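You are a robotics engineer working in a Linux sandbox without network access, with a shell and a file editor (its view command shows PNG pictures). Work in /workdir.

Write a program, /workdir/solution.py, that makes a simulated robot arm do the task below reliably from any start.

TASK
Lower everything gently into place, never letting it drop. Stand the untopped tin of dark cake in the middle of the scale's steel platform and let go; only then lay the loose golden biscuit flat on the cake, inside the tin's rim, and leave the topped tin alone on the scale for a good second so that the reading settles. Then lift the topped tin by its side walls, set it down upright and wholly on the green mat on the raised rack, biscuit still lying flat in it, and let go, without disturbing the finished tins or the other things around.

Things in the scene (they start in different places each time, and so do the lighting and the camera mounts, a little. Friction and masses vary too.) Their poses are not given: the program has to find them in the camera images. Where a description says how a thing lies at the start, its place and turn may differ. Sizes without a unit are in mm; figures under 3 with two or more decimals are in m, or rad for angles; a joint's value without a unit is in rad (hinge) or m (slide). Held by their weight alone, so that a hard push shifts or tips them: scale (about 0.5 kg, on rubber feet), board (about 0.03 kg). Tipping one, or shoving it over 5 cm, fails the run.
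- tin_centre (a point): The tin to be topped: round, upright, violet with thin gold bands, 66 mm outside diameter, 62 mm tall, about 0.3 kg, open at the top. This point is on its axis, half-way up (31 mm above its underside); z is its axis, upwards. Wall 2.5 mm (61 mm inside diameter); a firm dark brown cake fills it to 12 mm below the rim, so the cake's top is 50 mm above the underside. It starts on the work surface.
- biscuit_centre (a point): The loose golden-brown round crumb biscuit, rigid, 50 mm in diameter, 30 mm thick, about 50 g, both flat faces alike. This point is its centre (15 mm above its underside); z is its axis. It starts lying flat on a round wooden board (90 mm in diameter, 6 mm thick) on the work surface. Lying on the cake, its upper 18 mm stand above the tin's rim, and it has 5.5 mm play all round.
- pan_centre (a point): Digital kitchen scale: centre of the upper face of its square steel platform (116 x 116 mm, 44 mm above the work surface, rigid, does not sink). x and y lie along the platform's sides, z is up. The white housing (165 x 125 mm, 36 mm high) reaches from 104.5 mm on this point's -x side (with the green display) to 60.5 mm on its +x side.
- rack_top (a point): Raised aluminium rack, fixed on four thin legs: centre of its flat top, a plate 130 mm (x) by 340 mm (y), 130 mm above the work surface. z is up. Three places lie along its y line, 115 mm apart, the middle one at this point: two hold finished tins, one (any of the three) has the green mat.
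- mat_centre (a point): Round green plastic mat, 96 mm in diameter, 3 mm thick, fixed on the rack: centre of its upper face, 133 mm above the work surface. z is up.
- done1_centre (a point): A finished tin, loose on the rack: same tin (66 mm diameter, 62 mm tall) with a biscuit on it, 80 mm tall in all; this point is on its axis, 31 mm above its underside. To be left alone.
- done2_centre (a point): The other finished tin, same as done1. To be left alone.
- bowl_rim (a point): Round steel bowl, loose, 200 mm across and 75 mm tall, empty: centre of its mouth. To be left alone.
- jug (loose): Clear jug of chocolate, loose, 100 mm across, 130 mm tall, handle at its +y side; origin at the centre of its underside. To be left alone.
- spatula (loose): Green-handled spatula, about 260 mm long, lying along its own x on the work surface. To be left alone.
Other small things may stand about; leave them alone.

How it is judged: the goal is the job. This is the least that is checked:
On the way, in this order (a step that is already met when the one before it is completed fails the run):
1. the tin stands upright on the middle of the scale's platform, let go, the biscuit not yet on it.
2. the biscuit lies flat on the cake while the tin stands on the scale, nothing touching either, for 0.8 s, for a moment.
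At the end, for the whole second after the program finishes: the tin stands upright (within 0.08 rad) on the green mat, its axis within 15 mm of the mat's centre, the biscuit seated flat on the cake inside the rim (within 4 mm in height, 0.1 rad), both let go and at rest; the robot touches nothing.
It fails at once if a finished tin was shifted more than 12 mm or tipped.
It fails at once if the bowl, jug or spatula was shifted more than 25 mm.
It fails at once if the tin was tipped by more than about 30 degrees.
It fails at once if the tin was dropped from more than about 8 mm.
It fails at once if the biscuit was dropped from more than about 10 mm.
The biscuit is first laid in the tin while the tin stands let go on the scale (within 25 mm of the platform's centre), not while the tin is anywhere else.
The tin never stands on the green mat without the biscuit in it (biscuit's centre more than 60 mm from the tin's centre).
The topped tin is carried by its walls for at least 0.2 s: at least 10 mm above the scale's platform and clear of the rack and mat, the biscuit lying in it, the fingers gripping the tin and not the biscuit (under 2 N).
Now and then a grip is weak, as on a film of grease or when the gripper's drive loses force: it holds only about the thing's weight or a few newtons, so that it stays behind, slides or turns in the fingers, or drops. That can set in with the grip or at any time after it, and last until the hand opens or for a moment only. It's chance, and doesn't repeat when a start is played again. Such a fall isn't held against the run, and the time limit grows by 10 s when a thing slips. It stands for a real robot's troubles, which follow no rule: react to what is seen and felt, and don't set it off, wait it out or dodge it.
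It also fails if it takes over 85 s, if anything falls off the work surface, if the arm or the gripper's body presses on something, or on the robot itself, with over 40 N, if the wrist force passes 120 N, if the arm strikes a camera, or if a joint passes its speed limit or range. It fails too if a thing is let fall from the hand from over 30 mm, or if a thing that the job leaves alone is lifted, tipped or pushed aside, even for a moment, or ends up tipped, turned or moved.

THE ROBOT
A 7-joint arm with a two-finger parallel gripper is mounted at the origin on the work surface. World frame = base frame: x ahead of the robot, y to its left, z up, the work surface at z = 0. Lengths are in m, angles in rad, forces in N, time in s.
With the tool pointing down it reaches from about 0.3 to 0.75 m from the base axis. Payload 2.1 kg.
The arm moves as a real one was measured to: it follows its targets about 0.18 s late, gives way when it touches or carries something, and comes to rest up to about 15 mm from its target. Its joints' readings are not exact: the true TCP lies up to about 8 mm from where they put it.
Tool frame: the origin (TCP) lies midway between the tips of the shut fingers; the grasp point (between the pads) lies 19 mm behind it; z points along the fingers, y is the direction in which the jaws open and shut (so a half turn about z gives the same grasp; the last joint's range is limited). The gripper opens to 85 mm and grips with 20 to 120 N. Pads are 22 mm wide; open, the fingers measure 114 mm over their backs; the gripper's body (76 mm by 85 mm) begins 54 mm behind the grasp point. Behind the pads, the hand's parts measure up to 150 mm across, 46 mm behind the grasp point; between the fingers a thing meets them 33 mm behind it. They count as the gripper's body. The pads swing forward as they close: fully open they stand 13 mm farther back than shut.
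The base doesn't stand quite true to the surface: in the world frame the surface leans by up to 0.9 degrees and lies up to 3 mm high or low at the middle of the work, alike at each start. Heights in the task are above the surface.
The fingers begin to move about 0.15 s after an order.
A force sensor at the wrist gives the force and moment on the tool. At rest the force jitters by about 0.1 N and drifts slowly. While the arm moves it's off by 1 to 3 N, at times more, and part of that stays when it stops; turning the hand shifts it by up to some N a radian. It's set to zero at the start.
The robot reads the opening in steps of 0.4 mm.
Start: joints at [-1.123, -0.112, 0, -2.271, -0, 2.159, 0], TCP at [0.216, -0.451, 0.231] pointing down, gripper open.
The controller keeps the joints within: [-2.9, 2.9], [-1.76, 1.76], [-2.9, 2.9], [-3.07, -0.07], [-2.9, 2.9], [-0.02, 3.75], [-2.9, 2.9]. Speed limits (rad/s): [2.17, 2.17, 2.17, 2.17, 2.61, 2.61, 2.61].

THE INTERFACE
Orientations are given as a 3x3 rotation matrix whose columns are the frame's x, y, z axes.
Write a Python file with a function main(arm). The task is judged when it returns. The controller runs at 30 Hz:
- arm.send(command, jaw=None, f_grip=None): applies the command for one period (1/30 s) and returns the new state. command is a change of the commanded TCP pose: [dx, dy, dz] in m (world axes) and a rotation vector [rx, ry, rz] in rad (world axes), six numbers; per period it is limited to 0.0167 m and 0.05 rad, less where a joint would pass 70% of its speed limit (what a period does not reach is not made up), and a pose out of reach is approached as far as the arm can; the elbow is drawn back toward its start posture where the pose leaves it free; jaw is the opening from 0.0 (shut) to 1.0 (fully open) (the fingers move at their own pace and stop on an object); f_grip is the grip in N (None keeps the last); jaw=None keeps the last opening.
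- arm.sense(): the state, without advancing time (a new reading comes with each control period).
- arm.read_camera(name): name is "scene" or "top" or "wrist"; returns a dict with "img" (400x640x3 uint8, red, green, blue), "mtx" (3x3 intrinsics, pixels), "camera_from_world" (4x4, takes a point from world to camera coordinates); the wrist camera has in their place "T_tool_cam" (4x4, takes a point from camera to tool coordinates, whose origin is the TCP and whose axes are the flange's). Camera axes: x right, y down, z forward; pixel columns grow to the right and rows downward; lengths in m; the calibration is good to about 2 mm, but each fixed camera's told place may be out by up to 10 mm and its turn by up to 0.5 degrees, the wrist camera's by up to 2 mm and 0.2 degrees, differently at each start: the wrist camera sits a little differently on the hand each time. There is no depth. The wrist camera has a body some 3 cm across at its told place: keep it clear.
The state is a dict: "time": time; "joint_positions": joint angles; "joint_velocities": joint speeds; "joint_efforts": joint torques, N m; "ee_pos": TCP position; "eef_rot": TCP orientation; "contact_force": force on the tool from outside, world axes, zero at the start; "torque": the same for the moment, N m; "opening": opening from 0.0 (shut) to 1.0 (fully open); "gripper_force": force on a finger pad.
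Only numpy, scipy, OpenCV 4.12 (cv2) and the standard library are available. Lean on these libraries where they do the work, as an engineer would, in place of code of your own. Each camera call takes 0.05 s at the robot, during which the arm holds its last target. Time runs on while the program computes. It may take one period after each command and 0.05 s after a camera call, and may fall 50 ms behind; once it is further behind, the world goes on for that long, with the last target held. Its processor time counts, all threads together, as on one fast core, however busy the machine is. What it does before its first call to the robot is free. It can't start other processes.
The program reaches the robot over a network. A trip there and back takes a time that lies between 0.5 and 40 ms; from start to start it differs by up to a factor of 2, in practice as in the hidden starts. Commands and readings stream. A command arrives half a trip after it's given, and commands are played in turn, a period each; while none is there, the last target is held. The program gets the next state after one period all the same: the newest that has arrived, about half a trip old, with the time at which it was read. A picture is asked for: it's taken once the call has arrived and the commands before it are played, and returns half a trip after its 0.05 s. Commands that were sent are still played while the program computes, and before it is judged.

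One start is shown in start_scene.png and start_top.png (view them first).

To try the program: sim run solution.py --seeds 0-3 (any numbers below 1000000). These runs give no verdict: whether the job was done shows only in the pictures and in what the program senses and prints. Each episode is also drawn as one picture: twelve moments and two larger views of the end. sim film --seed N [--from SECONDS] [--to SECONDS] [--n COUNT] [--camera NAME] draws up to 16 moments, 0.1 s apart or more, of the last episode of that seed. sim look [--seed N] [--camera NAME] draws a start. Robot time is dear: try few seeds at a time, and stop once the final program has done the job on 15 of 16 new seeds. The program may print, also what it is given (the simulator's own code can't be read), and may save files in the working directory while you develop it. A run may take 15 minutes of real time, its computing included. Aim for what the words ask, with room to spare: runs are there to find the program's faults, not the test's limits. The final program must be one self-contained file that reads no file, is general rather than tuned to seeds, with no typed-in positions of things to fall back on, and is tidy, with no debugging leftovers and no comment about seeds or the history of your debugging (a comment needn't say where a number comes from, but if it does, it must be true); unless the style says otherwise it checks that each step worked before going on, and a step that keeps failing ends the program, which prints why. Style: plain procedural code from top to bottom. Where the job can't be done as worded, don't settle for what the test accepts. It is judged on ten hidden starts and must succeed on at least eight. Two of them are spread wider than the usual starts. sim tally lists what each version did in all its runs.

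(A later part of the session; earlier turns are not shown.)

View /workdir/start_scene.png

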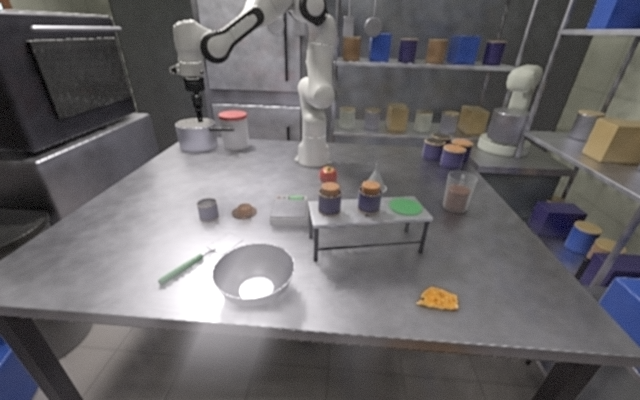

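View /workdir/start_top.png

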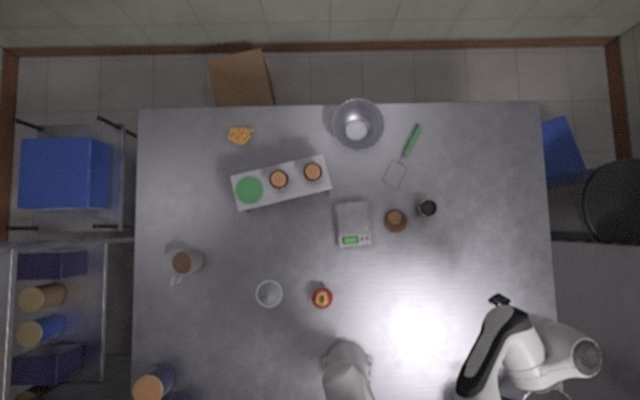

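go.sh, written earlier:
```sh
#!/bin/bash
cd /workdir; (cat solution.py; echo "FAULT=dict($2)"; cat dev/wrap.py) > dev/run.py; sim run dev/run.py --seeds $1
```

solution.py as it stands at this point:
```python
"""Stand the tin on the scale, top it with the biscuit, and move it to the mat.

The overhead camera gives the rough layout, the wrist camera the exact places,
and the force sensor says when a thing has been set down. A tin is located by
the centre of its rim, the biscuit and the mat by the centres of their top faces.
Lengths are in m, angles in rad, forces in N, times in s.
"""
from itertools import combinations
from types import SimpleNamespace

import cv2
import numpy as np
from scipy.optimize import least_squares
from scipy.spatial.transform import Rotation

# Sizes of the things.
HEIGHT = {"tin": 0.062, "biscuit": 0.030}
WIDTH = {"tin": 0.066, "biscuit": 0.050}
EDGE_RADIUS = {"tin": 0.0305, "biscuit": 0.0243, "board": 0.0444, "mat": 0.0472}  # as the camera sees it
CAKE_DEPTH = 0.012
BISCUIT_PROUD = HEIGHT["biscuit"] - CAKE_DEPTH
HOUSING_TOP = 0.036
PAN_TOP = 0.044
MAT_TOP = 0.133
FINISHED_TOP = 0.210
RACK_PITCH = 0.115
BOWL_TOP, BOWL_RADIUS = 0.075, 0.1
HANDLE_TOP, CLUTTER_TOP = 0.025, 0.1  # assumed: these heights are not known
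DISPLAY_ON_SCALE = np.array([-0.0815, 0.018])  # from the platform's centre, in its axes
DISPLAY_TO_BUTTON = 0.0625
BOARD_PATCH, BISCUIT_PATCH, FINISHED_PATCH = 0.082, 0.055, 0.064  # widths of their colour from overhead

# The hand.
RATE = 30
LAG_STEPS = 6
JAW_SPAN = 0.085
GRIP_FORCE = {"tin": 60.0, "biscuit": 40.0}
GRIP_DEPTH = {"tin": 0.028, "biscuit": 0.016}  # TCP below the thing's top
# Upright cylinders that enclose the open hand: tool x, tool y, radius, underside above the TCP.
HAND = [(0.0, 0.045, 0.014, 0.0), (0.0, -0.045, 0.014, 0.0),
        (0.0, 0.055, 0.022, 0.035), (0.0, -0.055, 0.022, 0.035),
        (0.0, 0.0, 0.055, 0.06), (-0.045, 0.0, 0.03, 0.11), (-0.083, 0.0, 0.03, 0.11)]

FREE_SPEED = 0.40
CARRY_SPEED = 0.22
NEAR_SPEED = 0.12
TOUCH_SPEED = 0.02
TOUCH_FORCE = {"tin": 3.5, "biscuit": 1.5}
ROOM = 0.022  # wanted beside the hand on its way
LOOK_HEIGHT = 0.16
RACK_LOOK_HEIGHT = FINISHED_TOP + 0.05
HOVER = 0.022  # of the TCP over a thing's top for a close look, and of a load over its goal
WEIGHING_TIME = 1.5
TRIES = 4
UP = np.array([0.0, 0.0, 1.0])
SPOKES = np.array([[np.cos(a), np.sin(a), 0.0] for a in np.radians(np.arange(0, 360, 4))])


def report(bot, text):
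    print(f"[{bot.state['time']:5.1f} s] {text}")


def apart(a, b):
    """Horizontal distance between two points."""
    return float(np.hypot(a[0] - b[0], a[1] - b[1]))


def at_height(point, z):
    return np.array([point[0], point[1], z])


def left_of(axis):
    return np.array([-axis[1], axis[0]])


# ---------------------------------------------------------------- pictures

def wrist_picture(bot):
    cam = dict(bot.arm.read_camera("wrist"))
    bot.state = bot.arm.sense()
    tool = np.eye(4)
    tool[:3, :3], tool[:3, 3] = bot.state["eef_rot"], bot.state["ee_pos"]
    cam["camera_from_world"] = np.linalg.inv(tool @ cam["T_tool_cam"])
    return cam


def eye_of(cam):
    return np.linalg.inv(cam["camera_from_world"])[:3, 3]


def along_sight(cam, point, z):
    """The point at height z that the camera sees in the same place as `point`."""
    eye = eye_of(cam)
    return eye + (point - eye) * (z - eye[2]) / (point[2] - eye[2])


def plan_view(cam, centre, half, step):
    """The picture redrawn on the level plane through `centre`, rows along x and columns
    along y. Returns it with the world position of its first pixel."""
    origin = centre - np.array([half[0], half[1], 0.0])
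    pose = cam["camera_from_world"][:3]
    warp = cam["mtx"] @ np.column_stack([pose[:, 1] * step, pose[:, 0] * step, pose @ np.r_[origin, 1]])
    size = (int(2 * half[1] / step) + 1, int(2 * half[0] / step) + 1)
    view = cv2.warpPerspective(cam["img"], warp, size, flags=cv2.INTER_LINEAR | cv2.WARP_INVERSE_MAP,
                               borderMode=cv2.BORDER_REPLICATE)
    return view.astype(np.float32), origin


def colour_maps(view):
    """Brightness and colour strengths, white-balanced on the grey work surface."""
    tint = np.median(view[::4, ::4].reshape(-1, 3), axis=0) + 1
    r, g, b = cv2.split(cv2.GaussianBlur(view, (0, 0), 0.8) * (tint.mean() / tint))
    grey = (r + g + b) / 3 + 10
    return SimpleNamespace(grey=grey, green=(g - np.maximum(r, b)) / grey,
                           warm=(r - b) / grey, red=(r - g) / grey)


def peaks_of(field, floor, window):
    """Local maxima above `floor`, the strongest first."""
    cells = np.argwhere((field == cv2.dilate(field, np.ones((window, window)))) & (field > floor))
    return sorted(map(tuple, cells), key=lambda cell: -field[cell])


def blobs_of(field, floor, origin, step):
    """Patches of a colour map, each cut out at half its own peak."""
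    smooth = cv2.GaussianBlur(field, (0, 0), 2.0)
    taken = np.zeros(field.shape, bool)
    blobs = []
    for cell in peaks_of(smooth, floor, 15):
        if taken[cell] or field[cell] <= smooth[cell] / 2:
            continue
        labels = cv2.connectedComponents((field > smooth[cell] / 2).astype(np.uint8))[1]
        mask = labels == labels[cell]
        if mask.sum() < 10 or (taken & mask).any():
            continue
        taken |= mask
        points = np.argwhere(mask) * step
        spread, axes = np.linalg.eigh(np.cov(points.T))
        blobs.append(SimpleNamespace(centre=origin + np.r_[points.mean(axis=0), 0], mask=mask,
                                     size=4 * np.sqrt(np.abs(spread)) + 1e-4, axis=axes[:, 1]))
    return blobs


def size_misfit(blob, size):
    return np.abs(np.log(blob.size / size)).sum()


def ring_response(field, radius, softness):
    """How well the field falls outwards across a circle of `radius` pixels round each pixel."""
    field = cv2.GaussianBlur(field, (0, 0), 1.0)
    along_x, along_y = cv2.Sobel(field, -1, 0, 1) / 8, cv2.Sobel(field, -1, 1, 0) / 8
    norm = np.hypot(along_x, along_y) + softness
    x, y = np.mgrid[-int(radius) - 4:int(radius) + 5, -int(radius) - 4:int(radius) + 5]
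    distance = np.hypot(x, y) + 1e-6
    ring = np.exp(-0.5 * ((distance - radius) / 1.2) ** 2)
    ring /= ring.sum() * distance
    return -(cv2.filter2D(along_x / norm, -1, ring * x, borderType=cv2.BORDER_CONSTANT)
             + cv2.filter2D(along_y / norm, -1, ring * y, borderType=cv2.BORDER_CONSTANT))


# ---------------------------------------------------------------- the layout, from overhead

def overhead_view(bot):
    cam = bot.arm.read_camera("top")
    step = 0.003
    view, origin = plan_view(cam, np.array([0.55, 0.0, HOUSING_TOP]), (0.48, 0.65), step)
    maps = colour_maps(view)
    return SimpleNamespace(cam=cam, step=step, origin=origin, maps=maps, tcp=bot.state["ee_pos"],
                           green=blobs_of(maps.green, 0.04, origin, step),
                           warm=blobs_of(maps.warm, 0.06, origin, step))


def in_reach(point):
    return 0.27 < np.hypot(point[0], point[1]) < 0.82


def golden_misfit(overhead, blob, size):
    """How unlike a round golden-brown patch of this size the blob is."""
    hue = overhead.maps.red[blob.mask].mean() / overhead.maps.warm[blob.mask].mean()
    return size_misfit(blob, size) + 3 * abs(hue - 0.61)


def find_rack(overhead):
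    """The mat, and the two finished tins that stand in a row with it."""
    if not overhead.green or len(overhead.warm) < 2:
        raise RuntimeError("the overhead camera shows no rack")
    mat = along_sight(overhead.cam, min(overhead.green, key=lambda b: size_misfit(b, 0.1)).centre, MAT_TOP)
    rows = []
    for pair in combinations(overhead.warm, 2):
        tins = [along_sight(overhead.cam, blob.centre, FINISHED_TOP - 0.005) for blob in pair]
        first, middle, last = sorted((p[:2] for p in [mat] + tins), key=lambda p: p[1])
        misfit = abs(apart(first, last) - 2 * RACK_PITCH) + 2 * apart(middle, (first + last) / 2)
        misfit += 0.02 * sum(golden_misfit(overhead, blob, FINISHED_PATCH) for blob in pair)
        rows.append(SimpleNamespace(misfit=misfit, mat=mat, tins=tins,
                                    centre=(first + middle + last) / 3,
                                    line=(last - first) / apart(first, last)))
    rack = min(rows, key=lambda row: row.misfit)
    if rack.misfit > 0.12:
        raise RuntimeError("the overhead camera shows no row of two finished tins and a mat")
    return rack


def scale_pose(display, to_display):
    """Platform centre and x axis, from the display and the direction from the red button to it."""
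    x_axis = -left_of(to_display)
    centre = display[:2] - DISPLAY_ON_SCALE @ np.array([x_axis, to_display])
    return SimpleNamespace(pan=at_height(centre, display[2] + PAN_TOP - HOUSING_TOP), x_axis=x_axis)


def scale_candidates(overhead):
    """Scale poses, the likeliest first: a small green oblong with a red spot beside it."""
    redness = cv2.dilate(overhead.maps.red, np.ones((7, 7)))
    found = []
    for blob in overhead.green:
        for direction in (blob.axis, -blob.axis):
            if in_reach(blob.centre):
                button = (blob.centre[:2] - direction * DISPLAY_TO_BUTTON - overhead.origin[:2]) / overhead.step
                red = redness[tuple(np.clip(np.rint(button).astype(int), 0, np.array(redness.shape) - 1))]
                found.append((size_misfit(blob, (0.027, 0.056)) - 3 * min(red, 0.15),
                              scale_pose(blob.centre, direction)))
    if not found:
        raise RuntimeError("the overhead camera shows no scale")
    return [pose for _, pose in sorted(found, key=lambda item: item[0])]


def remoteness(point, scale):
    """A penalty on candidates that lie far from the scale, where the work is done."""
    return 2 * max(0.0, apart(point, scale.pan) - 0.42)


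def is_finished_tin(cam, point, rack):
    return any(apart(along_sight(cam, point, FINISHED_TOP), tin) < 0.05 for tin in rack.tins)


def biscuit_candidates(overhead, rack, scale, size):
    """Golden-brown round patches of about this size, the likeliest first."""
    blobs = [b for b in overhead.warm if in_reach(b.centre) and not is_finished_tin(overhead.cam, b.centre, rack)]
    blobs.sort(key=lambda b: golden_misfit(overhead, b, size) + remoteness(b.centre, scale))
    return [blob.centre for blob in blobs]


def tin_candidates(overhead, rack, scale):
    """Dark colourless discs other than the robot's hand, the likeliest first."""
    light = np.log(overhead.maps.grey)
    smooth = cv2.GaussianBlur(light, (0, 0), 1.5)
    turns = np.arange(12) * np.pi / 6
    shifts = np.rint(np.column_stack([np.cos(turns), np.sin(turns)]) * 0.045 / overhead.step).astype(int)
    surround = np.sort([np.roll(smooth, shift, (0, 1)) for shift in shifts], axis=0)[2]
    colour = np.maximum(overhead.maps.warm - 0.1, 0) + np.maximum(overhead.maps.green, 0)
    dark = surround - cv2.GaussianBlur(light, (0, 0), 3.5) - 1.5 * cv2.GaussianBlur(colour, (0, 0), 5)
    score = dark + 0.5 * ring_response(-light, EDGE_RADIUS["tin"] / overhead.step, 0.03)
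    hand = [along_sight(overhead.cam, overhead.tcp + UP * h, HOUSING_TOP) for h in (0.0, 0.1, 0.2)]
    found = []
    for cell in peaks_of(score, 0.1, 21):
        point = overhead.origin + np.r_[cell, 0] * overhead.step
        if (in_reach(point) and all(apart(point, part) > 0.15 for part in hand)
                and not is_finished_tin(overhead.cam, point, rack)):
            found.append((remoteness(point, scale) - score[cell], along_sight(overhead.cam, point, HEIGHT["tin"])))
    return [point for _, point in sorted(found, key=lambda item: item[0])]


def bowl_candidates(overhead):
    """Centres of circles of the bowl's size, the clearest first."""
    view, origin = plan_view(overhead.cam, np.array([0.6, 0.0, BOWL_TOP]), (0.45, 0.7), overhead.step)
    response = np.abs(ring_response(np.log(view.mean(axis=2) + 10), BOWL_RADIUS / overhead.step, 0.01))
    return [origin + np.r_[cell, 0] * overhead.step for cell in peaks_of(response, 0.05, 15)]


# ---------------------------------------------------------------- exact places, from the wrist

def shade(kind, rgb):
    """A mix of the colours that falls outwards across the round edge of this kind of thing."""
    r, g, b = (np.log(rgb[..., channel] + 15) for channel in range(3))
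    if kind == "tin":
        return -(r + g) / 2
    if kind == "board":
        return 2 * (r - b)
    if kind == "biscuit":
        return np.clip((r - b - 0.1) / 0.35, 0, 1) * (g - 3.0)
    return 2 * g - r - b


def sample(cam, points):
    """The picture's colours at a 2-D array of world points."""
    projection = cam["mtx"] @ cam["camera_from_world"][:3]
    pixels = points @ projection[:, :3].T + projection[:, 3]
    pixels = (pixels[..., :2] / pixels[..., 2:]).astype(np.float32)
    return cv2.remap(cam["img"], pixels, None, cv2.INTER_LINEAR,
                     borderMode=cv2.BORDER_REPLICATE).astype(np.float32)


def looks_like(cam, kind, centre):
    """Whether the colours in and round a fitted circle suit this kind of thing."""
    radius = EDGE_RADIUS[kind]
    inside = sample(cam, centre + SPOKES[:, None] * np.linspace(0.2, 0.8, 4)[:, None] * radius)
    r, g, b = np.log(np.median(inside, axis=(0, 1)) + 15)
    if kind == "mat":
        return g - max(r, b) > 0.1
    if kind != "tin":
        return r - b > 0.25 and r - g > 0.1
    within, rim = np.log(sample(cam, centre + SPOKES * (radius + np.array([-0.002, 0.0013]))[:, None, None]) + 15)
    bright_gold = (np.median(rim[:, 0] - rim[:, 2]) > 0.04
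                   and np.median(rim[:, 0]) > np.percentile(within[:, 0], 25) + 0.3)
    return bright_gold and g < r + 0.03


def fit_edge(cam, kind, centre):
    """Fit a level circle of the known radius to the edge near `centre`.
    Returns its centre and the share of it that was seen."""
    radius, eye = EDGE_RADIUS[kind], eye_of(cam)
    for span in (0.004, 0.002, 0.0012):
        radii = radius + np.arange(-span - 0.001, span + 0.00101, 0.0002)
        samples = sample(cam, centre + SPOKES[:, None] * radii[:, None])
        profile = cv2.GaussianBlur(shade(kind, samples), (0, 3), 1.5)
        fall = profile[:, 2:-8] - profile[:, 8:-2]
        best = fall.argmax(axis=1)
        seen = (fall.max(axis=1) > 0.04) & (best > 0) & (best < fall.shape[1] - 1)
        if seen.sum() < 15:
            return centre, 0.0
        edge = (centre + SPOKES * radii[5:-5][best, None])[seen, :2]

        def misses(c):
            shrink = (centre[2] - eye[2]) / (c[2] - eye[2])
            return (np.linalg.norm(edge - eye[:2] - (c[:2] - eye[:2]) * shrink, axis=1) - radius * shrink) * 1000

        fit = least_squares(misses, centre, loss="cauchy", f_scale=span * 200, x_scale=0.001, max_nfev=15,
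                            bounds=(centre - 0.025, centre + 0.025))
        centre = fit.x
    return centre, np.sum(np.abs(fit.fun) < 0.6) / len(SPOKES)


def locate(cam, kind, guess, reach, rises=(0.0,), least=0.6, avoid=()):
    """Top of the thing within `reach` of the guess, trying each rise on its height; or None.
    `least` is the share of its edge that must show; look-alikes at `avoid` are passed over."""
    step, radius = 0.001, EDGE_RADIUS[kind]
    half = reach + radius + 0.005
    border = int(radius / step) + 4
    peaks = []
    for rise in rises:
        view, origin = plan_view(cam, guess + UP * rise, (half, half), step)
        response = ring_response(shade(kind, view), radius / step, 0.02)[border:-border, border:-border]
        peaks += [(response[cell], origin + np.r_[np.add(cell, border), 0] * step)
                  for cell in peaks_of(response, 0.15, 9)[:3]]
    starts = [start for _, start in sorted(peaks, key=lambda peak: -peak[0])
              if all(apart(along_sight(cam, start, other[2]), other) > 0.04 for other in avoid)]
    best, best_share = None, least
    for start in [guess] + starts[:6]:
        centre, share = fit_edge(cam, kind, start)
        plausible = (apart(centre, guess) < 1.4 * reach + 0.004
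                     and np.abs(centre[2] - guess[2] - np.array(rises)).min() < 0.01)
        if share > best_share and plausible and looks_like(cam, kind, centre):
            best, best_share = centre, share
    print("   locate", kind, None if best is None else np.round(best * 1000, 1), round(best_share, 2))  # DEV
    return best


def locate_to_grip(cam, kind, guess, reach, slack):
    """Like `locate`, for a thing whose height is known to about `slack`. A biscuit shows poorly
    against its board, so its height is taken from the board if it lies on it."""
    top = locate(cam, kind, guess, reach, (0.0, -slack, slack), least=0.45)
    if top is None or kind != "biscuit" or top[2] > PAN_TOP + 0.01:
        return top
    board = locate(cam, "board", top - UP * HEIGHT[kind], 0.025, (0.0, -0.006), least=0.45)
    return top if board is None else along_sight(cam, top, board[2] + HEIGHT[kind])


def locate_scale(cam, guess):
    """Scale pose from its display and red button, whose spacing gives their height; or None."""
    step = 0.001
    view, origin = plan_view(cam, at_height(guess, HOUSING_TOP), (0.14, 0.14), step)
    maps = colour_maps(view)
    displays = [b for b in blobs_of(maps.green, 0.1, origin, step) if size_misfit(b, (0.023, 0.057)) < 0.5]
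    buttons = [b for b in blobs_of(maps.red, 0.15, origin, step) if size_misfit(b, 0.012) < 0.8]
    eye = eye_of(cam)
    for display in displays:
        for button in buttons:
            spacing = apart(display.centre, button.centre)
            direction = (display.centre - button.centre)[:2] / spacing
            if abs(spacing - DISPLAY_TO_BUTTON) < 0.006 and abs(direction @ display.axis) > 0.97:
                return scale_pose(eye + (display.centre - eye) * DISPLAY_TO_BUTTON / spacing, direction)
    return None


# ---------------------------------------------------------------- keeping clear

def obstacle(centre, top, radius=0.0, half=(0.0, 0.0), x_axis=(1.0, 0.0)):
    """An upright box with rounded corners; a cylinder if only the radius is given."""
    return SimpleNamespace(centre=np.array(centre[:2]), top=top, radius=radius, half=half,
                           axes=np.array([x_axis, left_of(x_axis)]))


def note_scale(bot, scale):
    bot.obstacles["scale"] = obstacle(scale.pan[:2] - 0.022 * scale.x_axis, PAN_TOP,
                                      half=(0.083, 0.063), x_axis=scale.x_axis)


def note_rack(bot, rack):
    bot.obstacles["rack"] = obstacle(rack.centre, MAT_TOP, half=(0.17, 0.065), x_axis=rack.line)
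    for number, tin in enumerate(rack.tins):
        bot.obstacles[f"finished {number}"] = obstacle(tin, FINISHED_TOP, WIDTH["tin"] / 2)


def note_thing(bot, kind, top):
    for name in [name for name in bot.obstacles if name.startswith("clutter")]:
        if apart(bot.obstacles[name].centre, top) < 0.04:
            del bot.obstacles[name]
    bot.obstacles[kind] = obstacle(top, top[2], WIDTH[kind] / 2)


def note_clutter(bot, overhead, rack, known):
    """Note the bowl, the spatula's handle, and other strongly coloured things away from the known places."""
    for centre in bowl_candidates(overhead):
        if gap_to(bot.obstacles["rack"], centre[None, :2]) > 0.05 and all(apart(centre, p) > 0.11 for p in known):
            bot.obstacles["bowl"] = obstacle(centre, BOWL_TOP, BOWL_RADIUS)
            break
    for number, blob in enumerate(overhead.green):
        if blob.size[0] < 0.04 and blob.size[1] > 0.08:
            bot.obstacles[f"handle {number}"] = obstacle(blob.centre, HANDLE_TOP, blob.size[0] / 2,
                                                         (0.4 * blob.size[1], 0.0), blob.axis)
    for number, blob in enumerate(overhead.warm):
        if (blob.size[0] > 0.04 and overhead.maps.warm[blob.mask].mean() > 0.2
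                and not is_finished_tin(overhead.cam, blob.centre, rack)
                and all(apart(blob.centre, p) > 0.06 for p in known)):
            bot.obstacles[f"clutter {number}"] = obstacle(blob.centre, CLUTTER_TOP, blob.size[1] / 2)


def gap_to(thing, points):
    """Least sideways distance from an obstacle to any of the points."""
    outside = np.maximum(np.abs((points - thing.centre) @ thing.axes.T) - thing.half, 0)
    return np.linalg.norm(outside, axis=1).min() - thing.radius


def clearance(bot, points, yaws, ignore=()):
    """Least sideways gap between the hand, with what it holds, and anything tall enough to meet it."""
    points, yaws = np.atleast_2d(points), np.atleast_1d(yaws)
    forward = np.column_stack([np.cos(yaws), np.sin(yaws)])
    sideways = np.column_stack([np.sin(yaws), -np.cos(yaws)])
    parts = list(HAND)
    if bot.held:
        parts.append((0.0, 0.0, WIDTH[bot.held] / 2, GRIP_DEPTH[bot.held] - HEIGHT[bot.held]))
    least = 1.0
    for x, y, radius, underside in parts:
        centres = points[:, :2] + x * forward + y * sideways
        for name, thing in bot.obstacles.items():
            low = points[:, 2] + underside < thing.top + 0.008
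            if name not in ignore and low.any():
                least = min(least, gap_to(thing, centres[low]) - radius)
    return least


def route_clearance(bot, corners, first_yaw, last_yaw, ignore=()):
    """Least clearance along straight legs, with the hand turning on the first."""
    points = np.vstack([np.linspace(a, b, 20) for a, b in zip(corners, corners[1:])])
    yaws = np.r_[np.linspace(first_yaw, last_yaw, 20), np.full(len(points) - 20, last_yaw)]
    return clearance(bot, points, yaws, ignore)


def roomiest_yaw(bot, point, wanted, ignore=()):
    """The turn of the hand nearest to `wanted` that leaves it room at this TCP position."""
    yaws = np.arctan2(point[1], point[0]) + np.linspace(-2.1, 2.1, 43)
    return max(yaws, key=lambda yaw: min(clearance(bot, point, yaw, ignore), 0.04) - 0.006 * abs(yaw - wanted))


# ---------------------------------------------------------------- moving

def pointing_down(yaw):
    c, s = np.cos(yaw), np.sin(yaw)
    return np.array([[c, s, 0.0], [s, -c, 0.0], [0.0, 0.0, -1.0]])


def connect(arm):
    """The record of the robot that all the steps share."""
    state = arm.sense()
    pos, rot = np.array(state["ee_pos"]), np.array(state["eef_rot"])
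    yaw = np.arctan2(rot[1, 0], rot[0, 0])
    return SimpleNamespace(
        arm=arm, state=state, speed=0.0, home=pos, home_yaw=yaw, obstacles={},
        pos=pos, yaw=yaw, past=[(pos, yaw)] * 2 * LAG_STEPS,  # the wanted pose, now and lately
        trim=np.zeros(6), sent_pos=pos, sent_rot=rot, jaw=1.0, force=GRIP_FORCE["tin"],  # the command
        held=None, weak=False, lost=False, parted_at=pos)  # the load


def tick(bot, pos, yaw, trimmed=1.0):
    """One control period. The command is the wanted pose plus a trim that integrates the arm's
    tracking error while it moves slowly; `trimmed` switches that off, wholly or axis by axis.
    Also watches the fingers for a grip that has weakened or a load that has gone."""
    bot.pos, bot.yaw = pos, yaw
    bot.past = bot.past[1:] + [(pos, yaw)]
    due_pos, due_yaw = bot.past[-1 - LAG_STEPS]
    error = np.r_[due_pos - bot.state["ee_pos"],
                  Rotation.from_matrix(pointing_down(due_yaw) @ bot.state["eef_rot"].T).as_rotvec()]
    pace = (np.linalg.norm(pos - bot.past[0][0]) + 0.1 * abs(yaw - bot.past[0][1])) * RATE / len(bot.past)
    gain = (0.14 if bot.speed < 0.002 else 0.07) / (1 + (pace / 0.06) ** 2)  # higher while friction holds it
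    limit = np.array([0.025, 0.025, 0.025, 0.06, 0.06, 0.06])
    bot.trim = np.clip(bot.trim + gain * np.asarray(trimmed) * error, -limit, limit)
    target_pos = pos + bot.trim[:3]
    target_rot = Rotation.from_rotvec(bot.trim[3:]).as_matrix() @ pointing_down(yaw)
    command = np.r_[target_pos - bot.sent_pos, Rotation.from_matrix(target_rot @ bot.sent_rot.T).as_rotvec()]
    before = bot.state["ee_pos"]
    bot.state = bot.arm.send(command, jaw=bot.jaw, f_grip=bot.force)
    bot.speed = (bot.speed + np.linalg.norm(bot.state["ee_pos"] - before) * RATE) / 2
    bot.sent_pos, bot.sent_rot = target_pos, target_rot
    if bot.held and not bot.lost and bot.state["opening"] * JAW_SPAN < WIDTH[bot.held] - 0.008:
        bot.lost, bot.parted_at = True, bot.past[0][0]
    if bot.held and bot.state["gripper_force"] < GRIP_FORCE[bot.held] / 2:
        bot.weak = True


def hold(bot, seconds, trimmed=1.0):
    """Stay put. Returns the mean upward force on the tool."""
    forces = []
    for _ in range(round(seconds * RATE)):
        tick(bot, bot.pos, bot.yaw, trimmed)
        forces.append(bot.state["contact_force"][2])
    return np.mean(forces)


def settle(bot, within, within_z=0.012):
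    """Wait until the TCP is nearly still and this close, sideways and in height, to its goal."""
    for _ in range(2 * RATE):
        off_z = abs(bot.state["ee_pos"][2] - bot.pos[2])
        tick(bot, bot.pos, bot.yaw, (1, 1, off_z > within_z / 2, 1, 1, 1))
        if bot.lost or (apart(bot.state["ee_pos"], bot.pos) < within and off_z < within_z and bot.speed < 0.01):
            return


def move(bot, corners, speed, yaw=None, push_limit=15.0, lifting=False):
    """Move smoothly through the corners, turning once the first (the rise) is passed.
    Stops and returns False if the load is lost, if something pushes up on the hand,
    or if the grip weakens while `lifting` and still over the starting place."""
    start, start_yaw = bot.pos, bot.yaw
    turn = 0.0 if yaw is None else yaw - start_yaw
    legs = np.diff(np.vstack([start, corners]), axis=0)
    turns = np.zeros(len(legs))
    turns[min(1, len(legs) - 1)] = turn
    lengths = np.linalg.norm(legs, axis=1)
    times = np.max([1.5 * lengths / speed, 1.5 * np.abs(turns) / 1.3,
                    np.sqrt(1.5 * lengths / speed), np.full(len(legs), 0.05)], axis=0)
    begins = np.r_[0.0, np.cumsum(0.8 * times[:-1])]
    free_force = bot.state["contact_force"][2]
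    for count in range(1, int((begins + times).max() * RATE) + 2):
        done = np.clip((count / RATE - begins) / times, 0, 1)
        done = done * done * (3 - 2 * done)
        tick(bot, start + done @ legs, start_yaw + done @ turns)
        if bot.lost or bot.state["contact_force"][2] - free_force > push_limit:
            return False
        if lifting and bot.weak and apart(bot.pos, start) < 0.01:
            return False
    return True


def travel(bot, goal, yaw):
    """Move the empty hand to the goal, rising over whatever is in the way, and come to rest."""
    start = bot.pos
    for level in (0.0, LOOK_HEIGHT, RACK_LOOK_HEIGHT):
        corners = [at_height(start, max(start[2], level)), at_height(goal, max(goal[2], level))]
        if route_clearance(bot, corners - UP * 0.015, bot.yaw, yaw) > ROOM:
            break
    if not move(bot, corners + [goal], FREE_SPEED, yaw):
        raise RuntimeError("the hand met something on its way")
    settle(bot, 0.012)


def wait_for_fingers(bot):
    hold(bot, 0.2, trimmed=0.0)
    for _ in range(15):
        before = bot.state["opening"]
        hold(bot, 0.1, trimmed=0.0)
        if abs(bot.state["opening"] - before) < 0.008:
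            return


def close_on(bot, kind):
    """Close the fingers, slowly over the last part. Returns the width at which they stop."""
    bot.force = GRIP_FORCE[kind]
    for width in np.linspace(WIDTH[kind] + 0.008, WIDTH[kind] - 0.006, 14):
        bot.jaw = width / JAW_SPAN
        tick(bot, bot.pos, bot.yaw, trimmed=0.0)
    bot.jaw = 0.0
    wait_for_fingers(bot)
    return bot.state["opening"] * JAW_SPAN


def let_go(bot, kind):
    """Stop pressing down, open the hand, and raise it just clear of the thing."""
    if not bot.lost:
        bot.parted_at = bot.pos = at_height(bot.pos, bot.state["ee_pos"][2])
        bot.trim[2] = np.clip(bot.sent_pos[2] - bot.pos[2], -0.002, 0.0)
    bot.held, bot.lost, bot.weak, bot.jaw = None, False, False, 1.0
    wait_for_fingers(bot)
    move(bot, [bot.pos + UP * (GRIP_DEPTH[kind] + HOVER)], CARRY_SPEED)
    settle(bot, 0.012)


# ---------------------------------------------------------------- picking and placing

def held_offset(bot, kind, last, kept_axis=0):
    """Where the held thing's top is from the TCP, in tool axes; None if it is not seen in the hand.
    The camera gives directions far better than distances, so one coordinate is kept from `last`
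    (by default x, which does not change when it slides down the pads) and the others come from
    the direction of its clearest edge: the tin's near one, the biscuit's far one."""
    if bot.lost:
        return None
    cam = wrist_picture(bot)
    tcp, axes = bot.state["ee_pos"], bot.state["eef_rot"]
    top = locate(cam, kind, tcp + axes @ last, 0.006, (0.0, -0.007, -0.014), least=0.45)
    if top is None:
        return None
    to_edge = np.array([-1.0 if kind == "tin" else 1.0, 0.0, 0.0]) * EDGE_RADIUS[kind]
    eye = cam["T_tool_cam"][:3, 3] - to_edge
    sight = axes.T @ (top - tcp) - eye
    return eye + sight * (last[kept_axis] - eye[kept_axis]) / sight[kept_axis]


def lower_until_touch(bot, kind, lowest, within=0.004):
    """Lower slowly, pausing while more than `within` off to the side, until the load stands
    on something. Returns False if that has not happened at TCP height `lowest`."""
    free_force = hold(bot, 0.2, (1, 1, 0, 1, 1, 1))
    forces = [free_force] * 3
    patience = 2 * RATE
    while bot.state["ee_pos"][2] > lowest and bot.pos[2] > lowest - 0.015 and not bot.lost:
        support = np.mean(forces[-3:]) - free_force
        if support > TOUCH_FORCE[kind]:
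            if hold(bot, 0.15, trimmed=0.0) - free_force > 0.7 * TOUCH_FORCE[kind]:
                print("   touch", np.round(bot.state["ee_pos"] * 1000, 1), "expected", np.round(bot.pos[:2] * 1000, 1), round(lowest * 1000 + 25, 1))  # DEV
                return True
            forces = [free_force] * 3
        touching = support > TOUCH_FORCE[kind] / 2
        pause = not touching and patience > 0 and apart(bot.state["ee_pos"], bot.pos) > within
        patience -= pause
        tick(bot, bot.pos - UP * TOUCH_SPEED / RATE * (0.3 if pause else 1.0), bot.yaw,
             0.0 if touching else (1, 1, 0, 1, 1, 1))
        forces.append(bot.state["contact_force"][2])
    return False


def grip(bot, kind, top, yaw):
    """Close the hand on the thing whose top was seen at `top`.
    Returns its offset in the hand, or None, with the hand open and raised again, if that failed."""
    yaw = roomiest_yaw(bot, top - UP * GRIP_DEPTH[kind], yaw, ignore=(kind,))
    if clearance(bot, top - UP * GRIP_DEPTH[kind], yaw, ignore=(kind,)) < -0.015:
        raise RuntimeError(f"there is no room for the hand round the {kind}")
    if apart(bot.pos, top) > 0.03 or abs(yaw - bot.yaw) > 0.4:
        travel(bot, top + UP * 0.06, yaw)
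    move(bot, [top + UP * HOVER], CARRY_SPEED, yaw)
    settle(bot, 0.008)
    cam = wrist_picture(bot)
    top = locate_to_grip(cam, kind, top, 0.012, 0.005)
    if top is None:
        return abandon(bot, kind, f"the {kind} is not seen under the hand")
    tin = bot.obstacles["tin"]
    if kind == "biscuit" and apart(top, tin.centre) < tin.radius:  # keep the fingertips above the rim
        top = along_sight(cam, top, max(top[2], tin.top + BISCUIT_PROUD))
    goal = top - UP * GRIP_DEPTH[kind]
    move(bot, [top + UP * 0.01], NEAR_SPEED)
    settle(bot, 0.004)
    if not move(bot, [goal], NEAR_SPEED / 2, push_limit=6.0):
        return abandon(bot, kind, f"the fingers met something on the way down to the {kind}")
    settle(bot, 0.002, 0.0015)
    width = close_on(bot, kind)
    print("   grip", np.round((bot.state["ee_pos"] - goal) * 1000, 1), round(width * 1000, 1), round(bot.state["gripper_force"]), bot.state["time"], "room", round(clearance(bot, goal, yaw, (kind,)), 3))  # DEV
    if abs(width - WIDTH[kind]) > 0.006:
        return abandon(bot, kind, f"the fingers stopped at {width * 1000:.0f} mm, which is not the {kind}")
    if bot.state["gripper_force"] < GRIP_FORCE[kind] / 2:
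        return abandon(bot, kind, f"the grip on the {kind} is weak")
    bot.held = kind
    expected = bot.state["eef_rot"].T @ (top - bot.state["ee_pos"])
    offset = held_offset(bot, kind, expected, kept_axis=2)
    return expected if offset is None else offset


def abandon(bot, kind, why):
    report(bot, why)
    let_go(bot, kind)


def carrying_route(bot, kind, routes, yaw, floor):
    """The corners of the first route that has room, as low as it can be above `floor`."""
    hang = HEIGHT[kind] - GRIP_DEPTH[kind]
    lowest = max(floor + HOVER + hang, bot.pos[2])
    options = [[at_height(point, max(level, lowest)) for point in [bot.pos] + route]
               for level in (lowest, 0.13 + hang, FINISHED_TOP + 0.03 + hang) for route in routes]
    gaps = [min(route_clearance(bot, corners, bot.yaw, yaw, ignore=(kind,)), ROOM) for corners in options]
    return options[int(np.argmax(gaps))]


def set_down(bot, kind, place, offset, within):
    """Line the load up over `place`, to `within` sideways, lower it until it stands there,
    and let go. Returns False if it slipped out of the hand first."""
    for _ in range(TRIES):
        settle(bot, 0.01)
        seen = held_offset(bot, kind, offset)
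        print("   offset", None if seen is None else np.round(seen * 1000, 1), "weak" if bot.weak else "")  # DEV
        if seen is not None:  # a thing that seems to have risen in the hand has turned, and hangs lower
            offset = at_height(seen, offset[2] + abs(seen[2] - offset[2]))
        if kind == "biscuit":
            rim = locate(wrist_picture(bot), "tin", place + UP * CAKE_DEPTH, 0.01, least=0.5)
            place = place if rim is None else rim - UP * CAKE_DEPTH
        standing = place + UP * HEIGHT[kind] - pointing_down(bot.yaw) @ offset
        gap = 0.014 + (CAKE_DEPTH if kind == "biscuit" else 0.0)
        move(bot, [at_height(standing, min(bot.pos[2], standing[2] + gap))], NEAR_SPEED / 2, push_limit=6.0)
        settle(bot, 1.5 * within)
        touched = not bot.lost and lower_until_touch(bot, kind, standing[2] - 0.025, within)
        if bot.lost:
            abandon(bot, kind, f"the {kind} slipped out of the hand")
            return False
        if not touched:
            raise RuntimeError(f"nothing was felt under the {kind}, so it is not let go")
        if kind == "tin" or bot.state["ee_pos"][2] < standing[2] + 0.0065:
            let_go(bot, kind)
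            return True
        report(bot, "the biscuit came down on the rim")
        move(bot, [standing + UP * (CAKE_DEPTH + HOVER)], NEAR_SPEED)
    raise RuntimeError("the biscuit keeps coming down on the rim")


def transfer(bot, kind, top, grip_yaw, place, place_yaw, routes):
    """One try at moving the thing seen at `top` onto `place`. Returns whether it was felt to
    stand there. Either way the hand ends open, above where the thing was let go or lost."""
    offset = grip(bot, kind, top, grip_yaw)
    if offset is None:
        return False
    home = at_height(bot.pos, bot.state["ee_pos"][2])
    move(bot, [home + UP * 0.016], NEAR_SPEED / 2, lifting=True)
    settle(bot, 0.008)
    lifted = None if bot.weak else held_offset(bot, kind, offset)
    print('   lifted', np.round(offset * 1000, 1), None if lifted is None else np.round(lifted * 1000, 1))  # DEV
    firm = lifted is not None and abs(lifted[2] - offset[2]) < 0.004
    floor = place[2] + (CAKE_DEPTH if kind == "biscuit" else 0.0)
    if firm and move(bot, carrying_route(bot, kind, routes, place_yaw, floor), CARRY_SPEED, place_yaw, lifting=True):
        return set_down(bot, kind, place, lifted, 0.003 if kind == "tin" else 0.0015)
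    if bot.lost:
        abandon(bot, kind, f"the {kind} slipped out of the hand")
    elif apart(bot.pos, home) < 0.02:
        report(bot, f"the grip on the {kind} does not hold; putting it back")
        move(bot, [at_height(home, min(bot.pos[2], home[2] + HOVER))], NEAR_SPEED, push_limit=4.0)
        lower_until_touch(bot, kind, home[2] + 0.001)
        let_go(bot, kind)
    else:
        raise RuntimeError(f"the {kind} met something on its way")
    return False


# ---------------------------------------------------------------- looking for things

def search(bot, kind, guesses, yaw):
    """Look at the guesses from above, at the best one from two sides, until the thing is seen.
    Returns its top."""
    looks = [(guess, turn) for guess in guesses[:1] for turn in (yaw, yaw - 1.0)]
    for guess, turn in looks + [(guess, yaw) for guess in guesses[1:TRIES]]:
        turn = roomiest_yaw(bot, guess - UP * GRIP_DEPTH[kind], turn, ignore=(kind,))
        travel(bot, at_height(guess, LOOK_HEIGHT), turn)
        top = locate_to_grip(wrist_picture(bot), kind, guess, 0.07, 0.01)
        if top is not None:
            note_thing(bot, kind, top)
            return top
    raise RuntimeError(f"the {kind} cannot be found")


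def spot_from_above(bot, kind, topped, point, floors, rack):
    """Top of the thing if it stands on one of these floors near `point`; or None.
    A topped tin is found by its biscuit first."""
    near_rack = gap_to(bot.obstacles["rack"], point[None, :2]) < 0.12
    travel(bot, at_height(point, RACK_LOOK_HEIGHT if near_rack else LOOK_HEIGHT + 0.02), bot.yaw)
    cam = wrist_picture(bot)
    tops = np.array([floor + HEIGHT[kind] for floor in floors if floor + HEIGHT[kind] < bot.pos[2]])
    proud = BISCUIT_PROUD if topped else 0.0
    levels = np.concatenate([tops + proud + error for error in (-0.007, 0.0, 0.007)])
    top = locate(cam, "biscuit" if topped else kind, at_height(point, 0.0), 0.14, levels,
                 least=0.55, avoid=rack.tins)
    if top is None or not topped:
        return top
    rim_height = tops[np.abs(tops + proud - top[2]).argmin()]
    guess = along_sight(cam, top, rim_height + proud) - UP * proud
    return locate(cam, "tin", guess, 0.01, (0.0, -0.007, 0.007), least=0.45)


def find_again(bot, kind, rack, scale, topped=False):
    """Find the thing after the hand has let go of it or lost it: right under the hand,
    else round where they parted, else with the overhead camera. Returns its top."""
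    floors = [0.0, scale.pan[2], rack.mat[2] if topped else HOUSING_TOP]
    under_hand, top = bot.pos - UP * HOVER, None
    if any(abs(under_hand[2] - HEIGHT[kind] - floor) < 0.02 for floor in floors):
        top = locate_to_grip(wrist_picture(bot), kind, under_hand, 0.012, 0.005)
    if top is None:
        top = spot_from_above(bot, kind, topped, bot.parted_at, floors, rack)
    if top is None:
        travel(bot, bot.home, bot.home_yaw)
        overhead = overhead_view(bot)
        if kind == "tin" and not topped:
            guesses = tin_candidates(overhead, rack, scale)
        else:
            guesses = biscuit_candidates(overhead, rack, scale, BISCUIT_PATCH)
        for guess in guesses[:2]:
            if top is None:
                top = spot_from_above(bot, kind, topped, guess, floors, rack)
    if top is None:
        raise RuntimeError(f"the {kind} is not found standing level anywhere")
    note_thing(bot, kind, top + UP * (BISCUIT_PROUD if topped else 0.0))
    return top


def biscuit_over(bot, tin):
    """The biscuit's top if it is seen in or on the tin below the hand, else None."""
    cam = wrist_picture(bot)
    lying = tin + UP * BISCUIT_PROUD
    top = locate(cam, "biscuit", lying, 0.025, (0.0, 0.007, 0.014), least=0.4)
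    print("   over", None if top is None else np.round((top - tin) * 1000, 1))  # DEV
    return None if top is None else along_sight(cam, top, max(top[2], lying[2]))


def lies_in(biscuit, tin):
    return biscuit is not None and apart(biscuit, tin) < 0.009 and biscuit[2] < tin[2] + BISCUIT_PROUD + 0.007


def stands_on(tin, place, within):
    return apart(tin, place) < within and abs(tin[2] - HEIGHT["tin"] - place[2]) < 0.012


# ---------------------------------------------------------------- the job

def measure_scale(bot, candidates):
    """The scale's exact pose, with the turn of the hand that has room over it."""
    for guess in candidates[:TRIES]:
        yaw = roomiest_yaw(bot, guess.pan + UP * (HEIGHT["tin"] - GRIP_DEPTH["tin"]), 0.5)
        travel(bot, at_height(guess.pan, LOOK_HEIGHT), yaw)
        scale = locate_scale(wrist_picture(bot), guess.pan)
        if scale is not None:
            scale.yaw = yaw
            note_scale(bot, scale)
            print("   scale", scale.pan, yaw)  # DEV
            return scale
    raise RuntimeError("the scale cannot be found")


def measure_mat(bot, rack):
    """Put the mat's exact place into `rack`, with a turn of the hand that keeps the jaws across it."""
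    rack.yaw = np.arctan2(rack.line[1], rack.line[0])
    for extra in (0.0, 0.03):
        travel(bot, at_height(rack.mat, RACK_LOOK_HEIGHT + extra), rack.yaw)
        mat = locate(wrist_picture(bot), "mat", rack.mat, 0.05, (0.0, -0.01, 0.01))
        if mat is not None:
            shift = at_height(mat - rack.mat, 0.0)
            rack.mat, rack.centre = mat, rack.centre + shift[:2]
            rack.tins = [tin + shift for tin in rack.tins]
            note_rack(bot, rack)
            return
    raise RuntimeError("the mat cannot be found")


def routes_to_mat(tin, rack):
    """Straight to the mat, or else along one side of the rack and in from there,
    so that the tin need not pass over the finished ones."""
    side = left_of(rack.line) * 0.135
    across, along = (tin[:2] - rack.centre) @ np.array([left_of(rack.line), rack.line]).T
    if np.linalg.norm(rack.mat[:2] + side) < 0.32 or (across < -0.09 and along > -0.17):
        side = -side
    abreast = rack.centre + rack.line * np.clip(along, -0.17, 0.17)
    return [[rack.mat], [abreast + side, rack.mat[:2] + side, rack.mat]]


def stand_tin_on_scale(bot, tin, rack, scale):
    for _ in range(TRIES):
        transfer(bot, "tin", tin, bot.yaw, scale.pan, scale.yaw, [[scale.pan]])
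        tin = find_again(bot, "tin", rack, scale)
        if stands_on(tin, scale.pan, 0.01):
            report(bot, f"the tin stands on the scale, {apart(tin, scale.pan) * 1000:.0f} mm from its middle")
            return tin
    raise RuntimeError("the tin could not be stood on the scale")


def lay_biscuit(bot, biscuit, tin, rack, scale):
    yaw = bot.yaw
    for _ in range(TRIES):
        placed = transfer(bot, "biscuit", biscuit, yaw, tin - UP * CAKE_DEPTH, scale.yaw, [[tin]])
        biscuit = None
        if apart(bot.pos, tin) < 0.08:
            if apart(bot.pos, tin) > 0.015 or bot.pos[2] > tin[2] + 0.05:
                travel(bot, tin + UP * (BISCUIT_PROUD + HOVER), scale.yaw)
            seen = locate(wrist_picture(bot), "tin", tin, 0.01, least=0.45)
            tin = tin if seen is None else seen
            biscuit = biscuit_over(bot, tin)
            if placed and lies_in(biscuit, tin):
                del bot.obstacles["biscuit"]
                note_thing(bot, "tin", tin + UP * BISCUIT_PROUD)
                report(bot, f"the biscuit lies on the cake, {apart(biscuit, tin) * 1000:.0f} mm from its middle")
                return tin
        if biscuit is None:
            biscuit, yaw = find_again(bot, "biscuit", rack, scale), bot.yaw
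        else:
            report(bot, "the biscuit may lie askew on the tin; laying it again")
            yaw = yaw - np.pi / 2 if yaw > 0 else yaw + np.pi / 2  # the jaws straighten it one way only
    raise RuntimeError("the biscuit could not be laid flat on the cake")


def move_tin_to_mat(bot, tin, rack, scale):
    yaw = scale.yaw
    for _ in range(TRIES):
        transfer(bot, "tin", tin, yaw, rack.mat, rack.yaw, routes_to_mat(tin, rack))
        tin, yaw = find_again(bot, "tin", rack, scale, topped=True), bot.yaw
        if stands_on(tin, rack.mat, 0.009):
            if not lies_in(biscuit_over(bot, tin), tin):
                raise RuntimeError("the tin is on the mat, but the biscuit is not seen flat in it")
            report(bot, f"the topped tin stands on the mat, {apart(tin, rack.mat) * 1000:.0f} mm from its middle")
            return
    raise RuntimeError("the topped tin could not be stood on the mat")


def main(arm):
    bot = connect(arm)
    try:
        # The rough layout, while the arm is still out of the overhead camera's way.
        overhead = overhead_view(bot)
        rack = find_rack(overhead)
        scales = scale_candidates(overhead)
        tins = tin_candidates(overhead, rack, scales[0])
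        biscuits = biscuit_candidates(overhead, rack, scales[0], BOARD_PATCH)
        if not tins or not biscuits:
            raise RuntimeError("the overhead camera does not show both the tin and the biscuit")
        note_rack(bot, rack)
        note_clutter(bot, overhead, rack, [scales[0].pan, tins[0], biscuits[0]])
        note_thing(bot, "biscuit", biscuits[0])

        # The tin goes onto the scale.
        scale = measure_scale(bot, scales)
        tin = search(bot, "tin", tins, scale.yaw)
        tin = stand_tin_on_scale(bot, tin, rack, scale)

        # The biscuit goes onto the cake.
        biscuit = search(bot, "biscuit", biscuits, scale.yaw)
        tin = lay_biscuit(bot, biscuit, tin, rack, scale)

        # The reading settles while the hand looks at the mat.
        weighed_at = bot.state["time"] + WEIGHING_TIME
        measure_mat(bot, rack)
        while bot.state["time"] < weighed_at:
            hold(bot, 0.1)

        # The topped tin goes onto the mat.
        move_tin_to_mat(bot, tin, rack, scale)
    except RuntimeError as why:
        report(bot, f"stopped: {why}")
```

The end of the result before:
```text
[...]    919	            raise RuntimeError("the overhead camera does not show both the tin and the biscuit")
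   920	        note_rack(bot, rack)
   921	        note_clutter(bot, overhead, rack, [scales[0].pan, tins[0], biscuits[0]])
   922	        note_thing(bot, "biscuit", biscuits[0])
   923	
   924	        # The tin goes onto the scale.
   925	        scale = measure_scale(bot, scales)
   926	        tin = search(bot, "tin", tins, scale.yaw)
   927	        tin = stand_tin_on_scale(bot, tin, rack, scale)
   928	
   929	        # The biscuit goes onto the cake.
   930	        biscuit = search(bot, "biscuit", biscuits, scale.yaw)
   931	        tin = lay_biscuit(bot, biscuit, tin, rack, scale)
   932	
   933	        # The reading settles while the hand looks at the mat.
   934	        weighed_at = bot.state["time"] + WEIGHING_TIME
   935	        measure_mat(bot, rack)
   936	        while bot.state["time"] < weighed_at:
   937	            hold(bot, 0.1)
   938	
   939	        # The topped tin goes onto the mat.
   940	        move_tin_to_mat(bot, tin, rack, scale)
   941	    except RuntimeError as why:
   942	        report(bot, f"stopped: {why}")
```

```bash
cd /workdir/dev; python3 - <<'E'
from ed import *
between('''    for _ in range(TRIES):
        settle(bot, 0.01)
        seen = held_offset''', '''        move(bot, [at_height(standing, min(bot.pos[2], standing[2] + gap))]''',
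'''    for nudge in RIM_NUDGES:
        settle(bot, 0.01)
        seen = held_offset(bot, kind, offset)
        print("   offset", None if seen is None else np.round(seen * 1000, 1), "weak" if bot.weak else "")  # DEV
        x, y, z = offset if seen is None else seen
        risen = max(offset[2] - z, 0.0)  # a thing that seems to have risen in the hand has turned, and hangs lower
        if kind == "biscuit":
            rim = locate(wrist_picture(bot), "tin", place + UP * CAKE_DEPTH, 0.01, least=0.5)
            place = place if rim is None else rim - UP * CAKE_DEPTH
        standing = place + UP * HEIGHT[kind] - pointing_down(bot.yaw) @ (x + nudge, y, z + risen)
        gap = 0.014 + risen + (CAKE_DEPTH if kind == "biscuit" else 0.0)
''')
rep('''TRIES = 4
''','''TRIES = 4
RIM_NUDGES = (0.0, 0.004, -0.004, 0.0)  # along tool x, the way a biscuit's foot swings if it turns in the fingers
''')
save()
E
cat ed.py; sed -n 686,720p ../solution.py; cat go.sh
```

```text
s=open('/workdir/solution.py').read()
def rep(a,b):
    global s
    assert s.count(a)==1,(s.count(a),a); s=s.replace(a,b)
def between(a,b,new):
    global s
    i=s.index(a); j=s.index(b,i) if b else len(s); s=s[:i]+new+s[j:]
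def save(): open('/workdir/solution.py','w').write(s)


def set_down(bot, kind, place, offset, within):
    """Line the load up over `place`, to `within` sideways, lower it until it stands there,
    and let go. Returns False if it slipped out of the hand first."""
    for nudge in RIM_NUDGES:
        settle(bot, 0.01)
        seen = held_offset(bot, kind, offset)
        print("   offset", None if seen is None else np.round(seen * 1000, 1), "weak" if bot.weak else "")  # DEV
        x, y, z = offset if seen is None else seen
        risen = max(offset[2] - z, 0.0)  # a thing that seems to have risen in the hand has turned, and hangs lower
        if kind == "biscuit":
            rim = locate(wrist_picture(bot), "tin", place + UP * CAKE_DEPTH, 0.01, least=0.5)
            place = place if rim is None else rim - UP * CAKE_DEPTH
        standing = place + UP * HEIGHT[kind] - pointing_down(bot.yaw) @ (x + nudge, y, z + risen)
        gap = 0.014 + risen + (CAKE_DEPTH if kind == "biscuit" else 0.0)
        move(bot, [at_height(standing, min(bot.pos[2], standing[2] + gap))], NEAR_SPEED / 2, push_limit=6.0)
        settle(bot, 1.5 * within)
        touched = not bot.lost and lower_until_touch(bot, kind, standing[2] - 0.025, within)
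        if bot.lost:
            abandon(bot, kind, f"the {kind} slipped out of the hand")
            return False
        if not touched:
            raise RuntimeError(f"nothing was felt under the {kind}, so it is not let go")
        if kind == "tin" or bot.state["ee_pos"][2] < standing[2] + 0.0065:
            let_go(bot, kind)
            return True
        report(bot, "the biscuit came down on the rim")
        move(bot, [standing + UP * (CAKE_DEPTH + HOVER)], NEAR_SPEED)
    raise RuntimeError("the biscuit keeps coming down on the rim")


def transfer(bot, kind, top, grip_yaw, place, place_yaw, routes):
    """One try at moving the thing seen at `top` onto `place`. Returns whether it was felt to
    stand there. Either way the hand ends open, above where the thing was let go or lost."""
#!/bin/bash
cd /workdir; (cat solution.py; echo "FAULT=dict($2)"; cat dev/wrap.py) > dev/run.py; sim run dev/run.py --seeds $1
```

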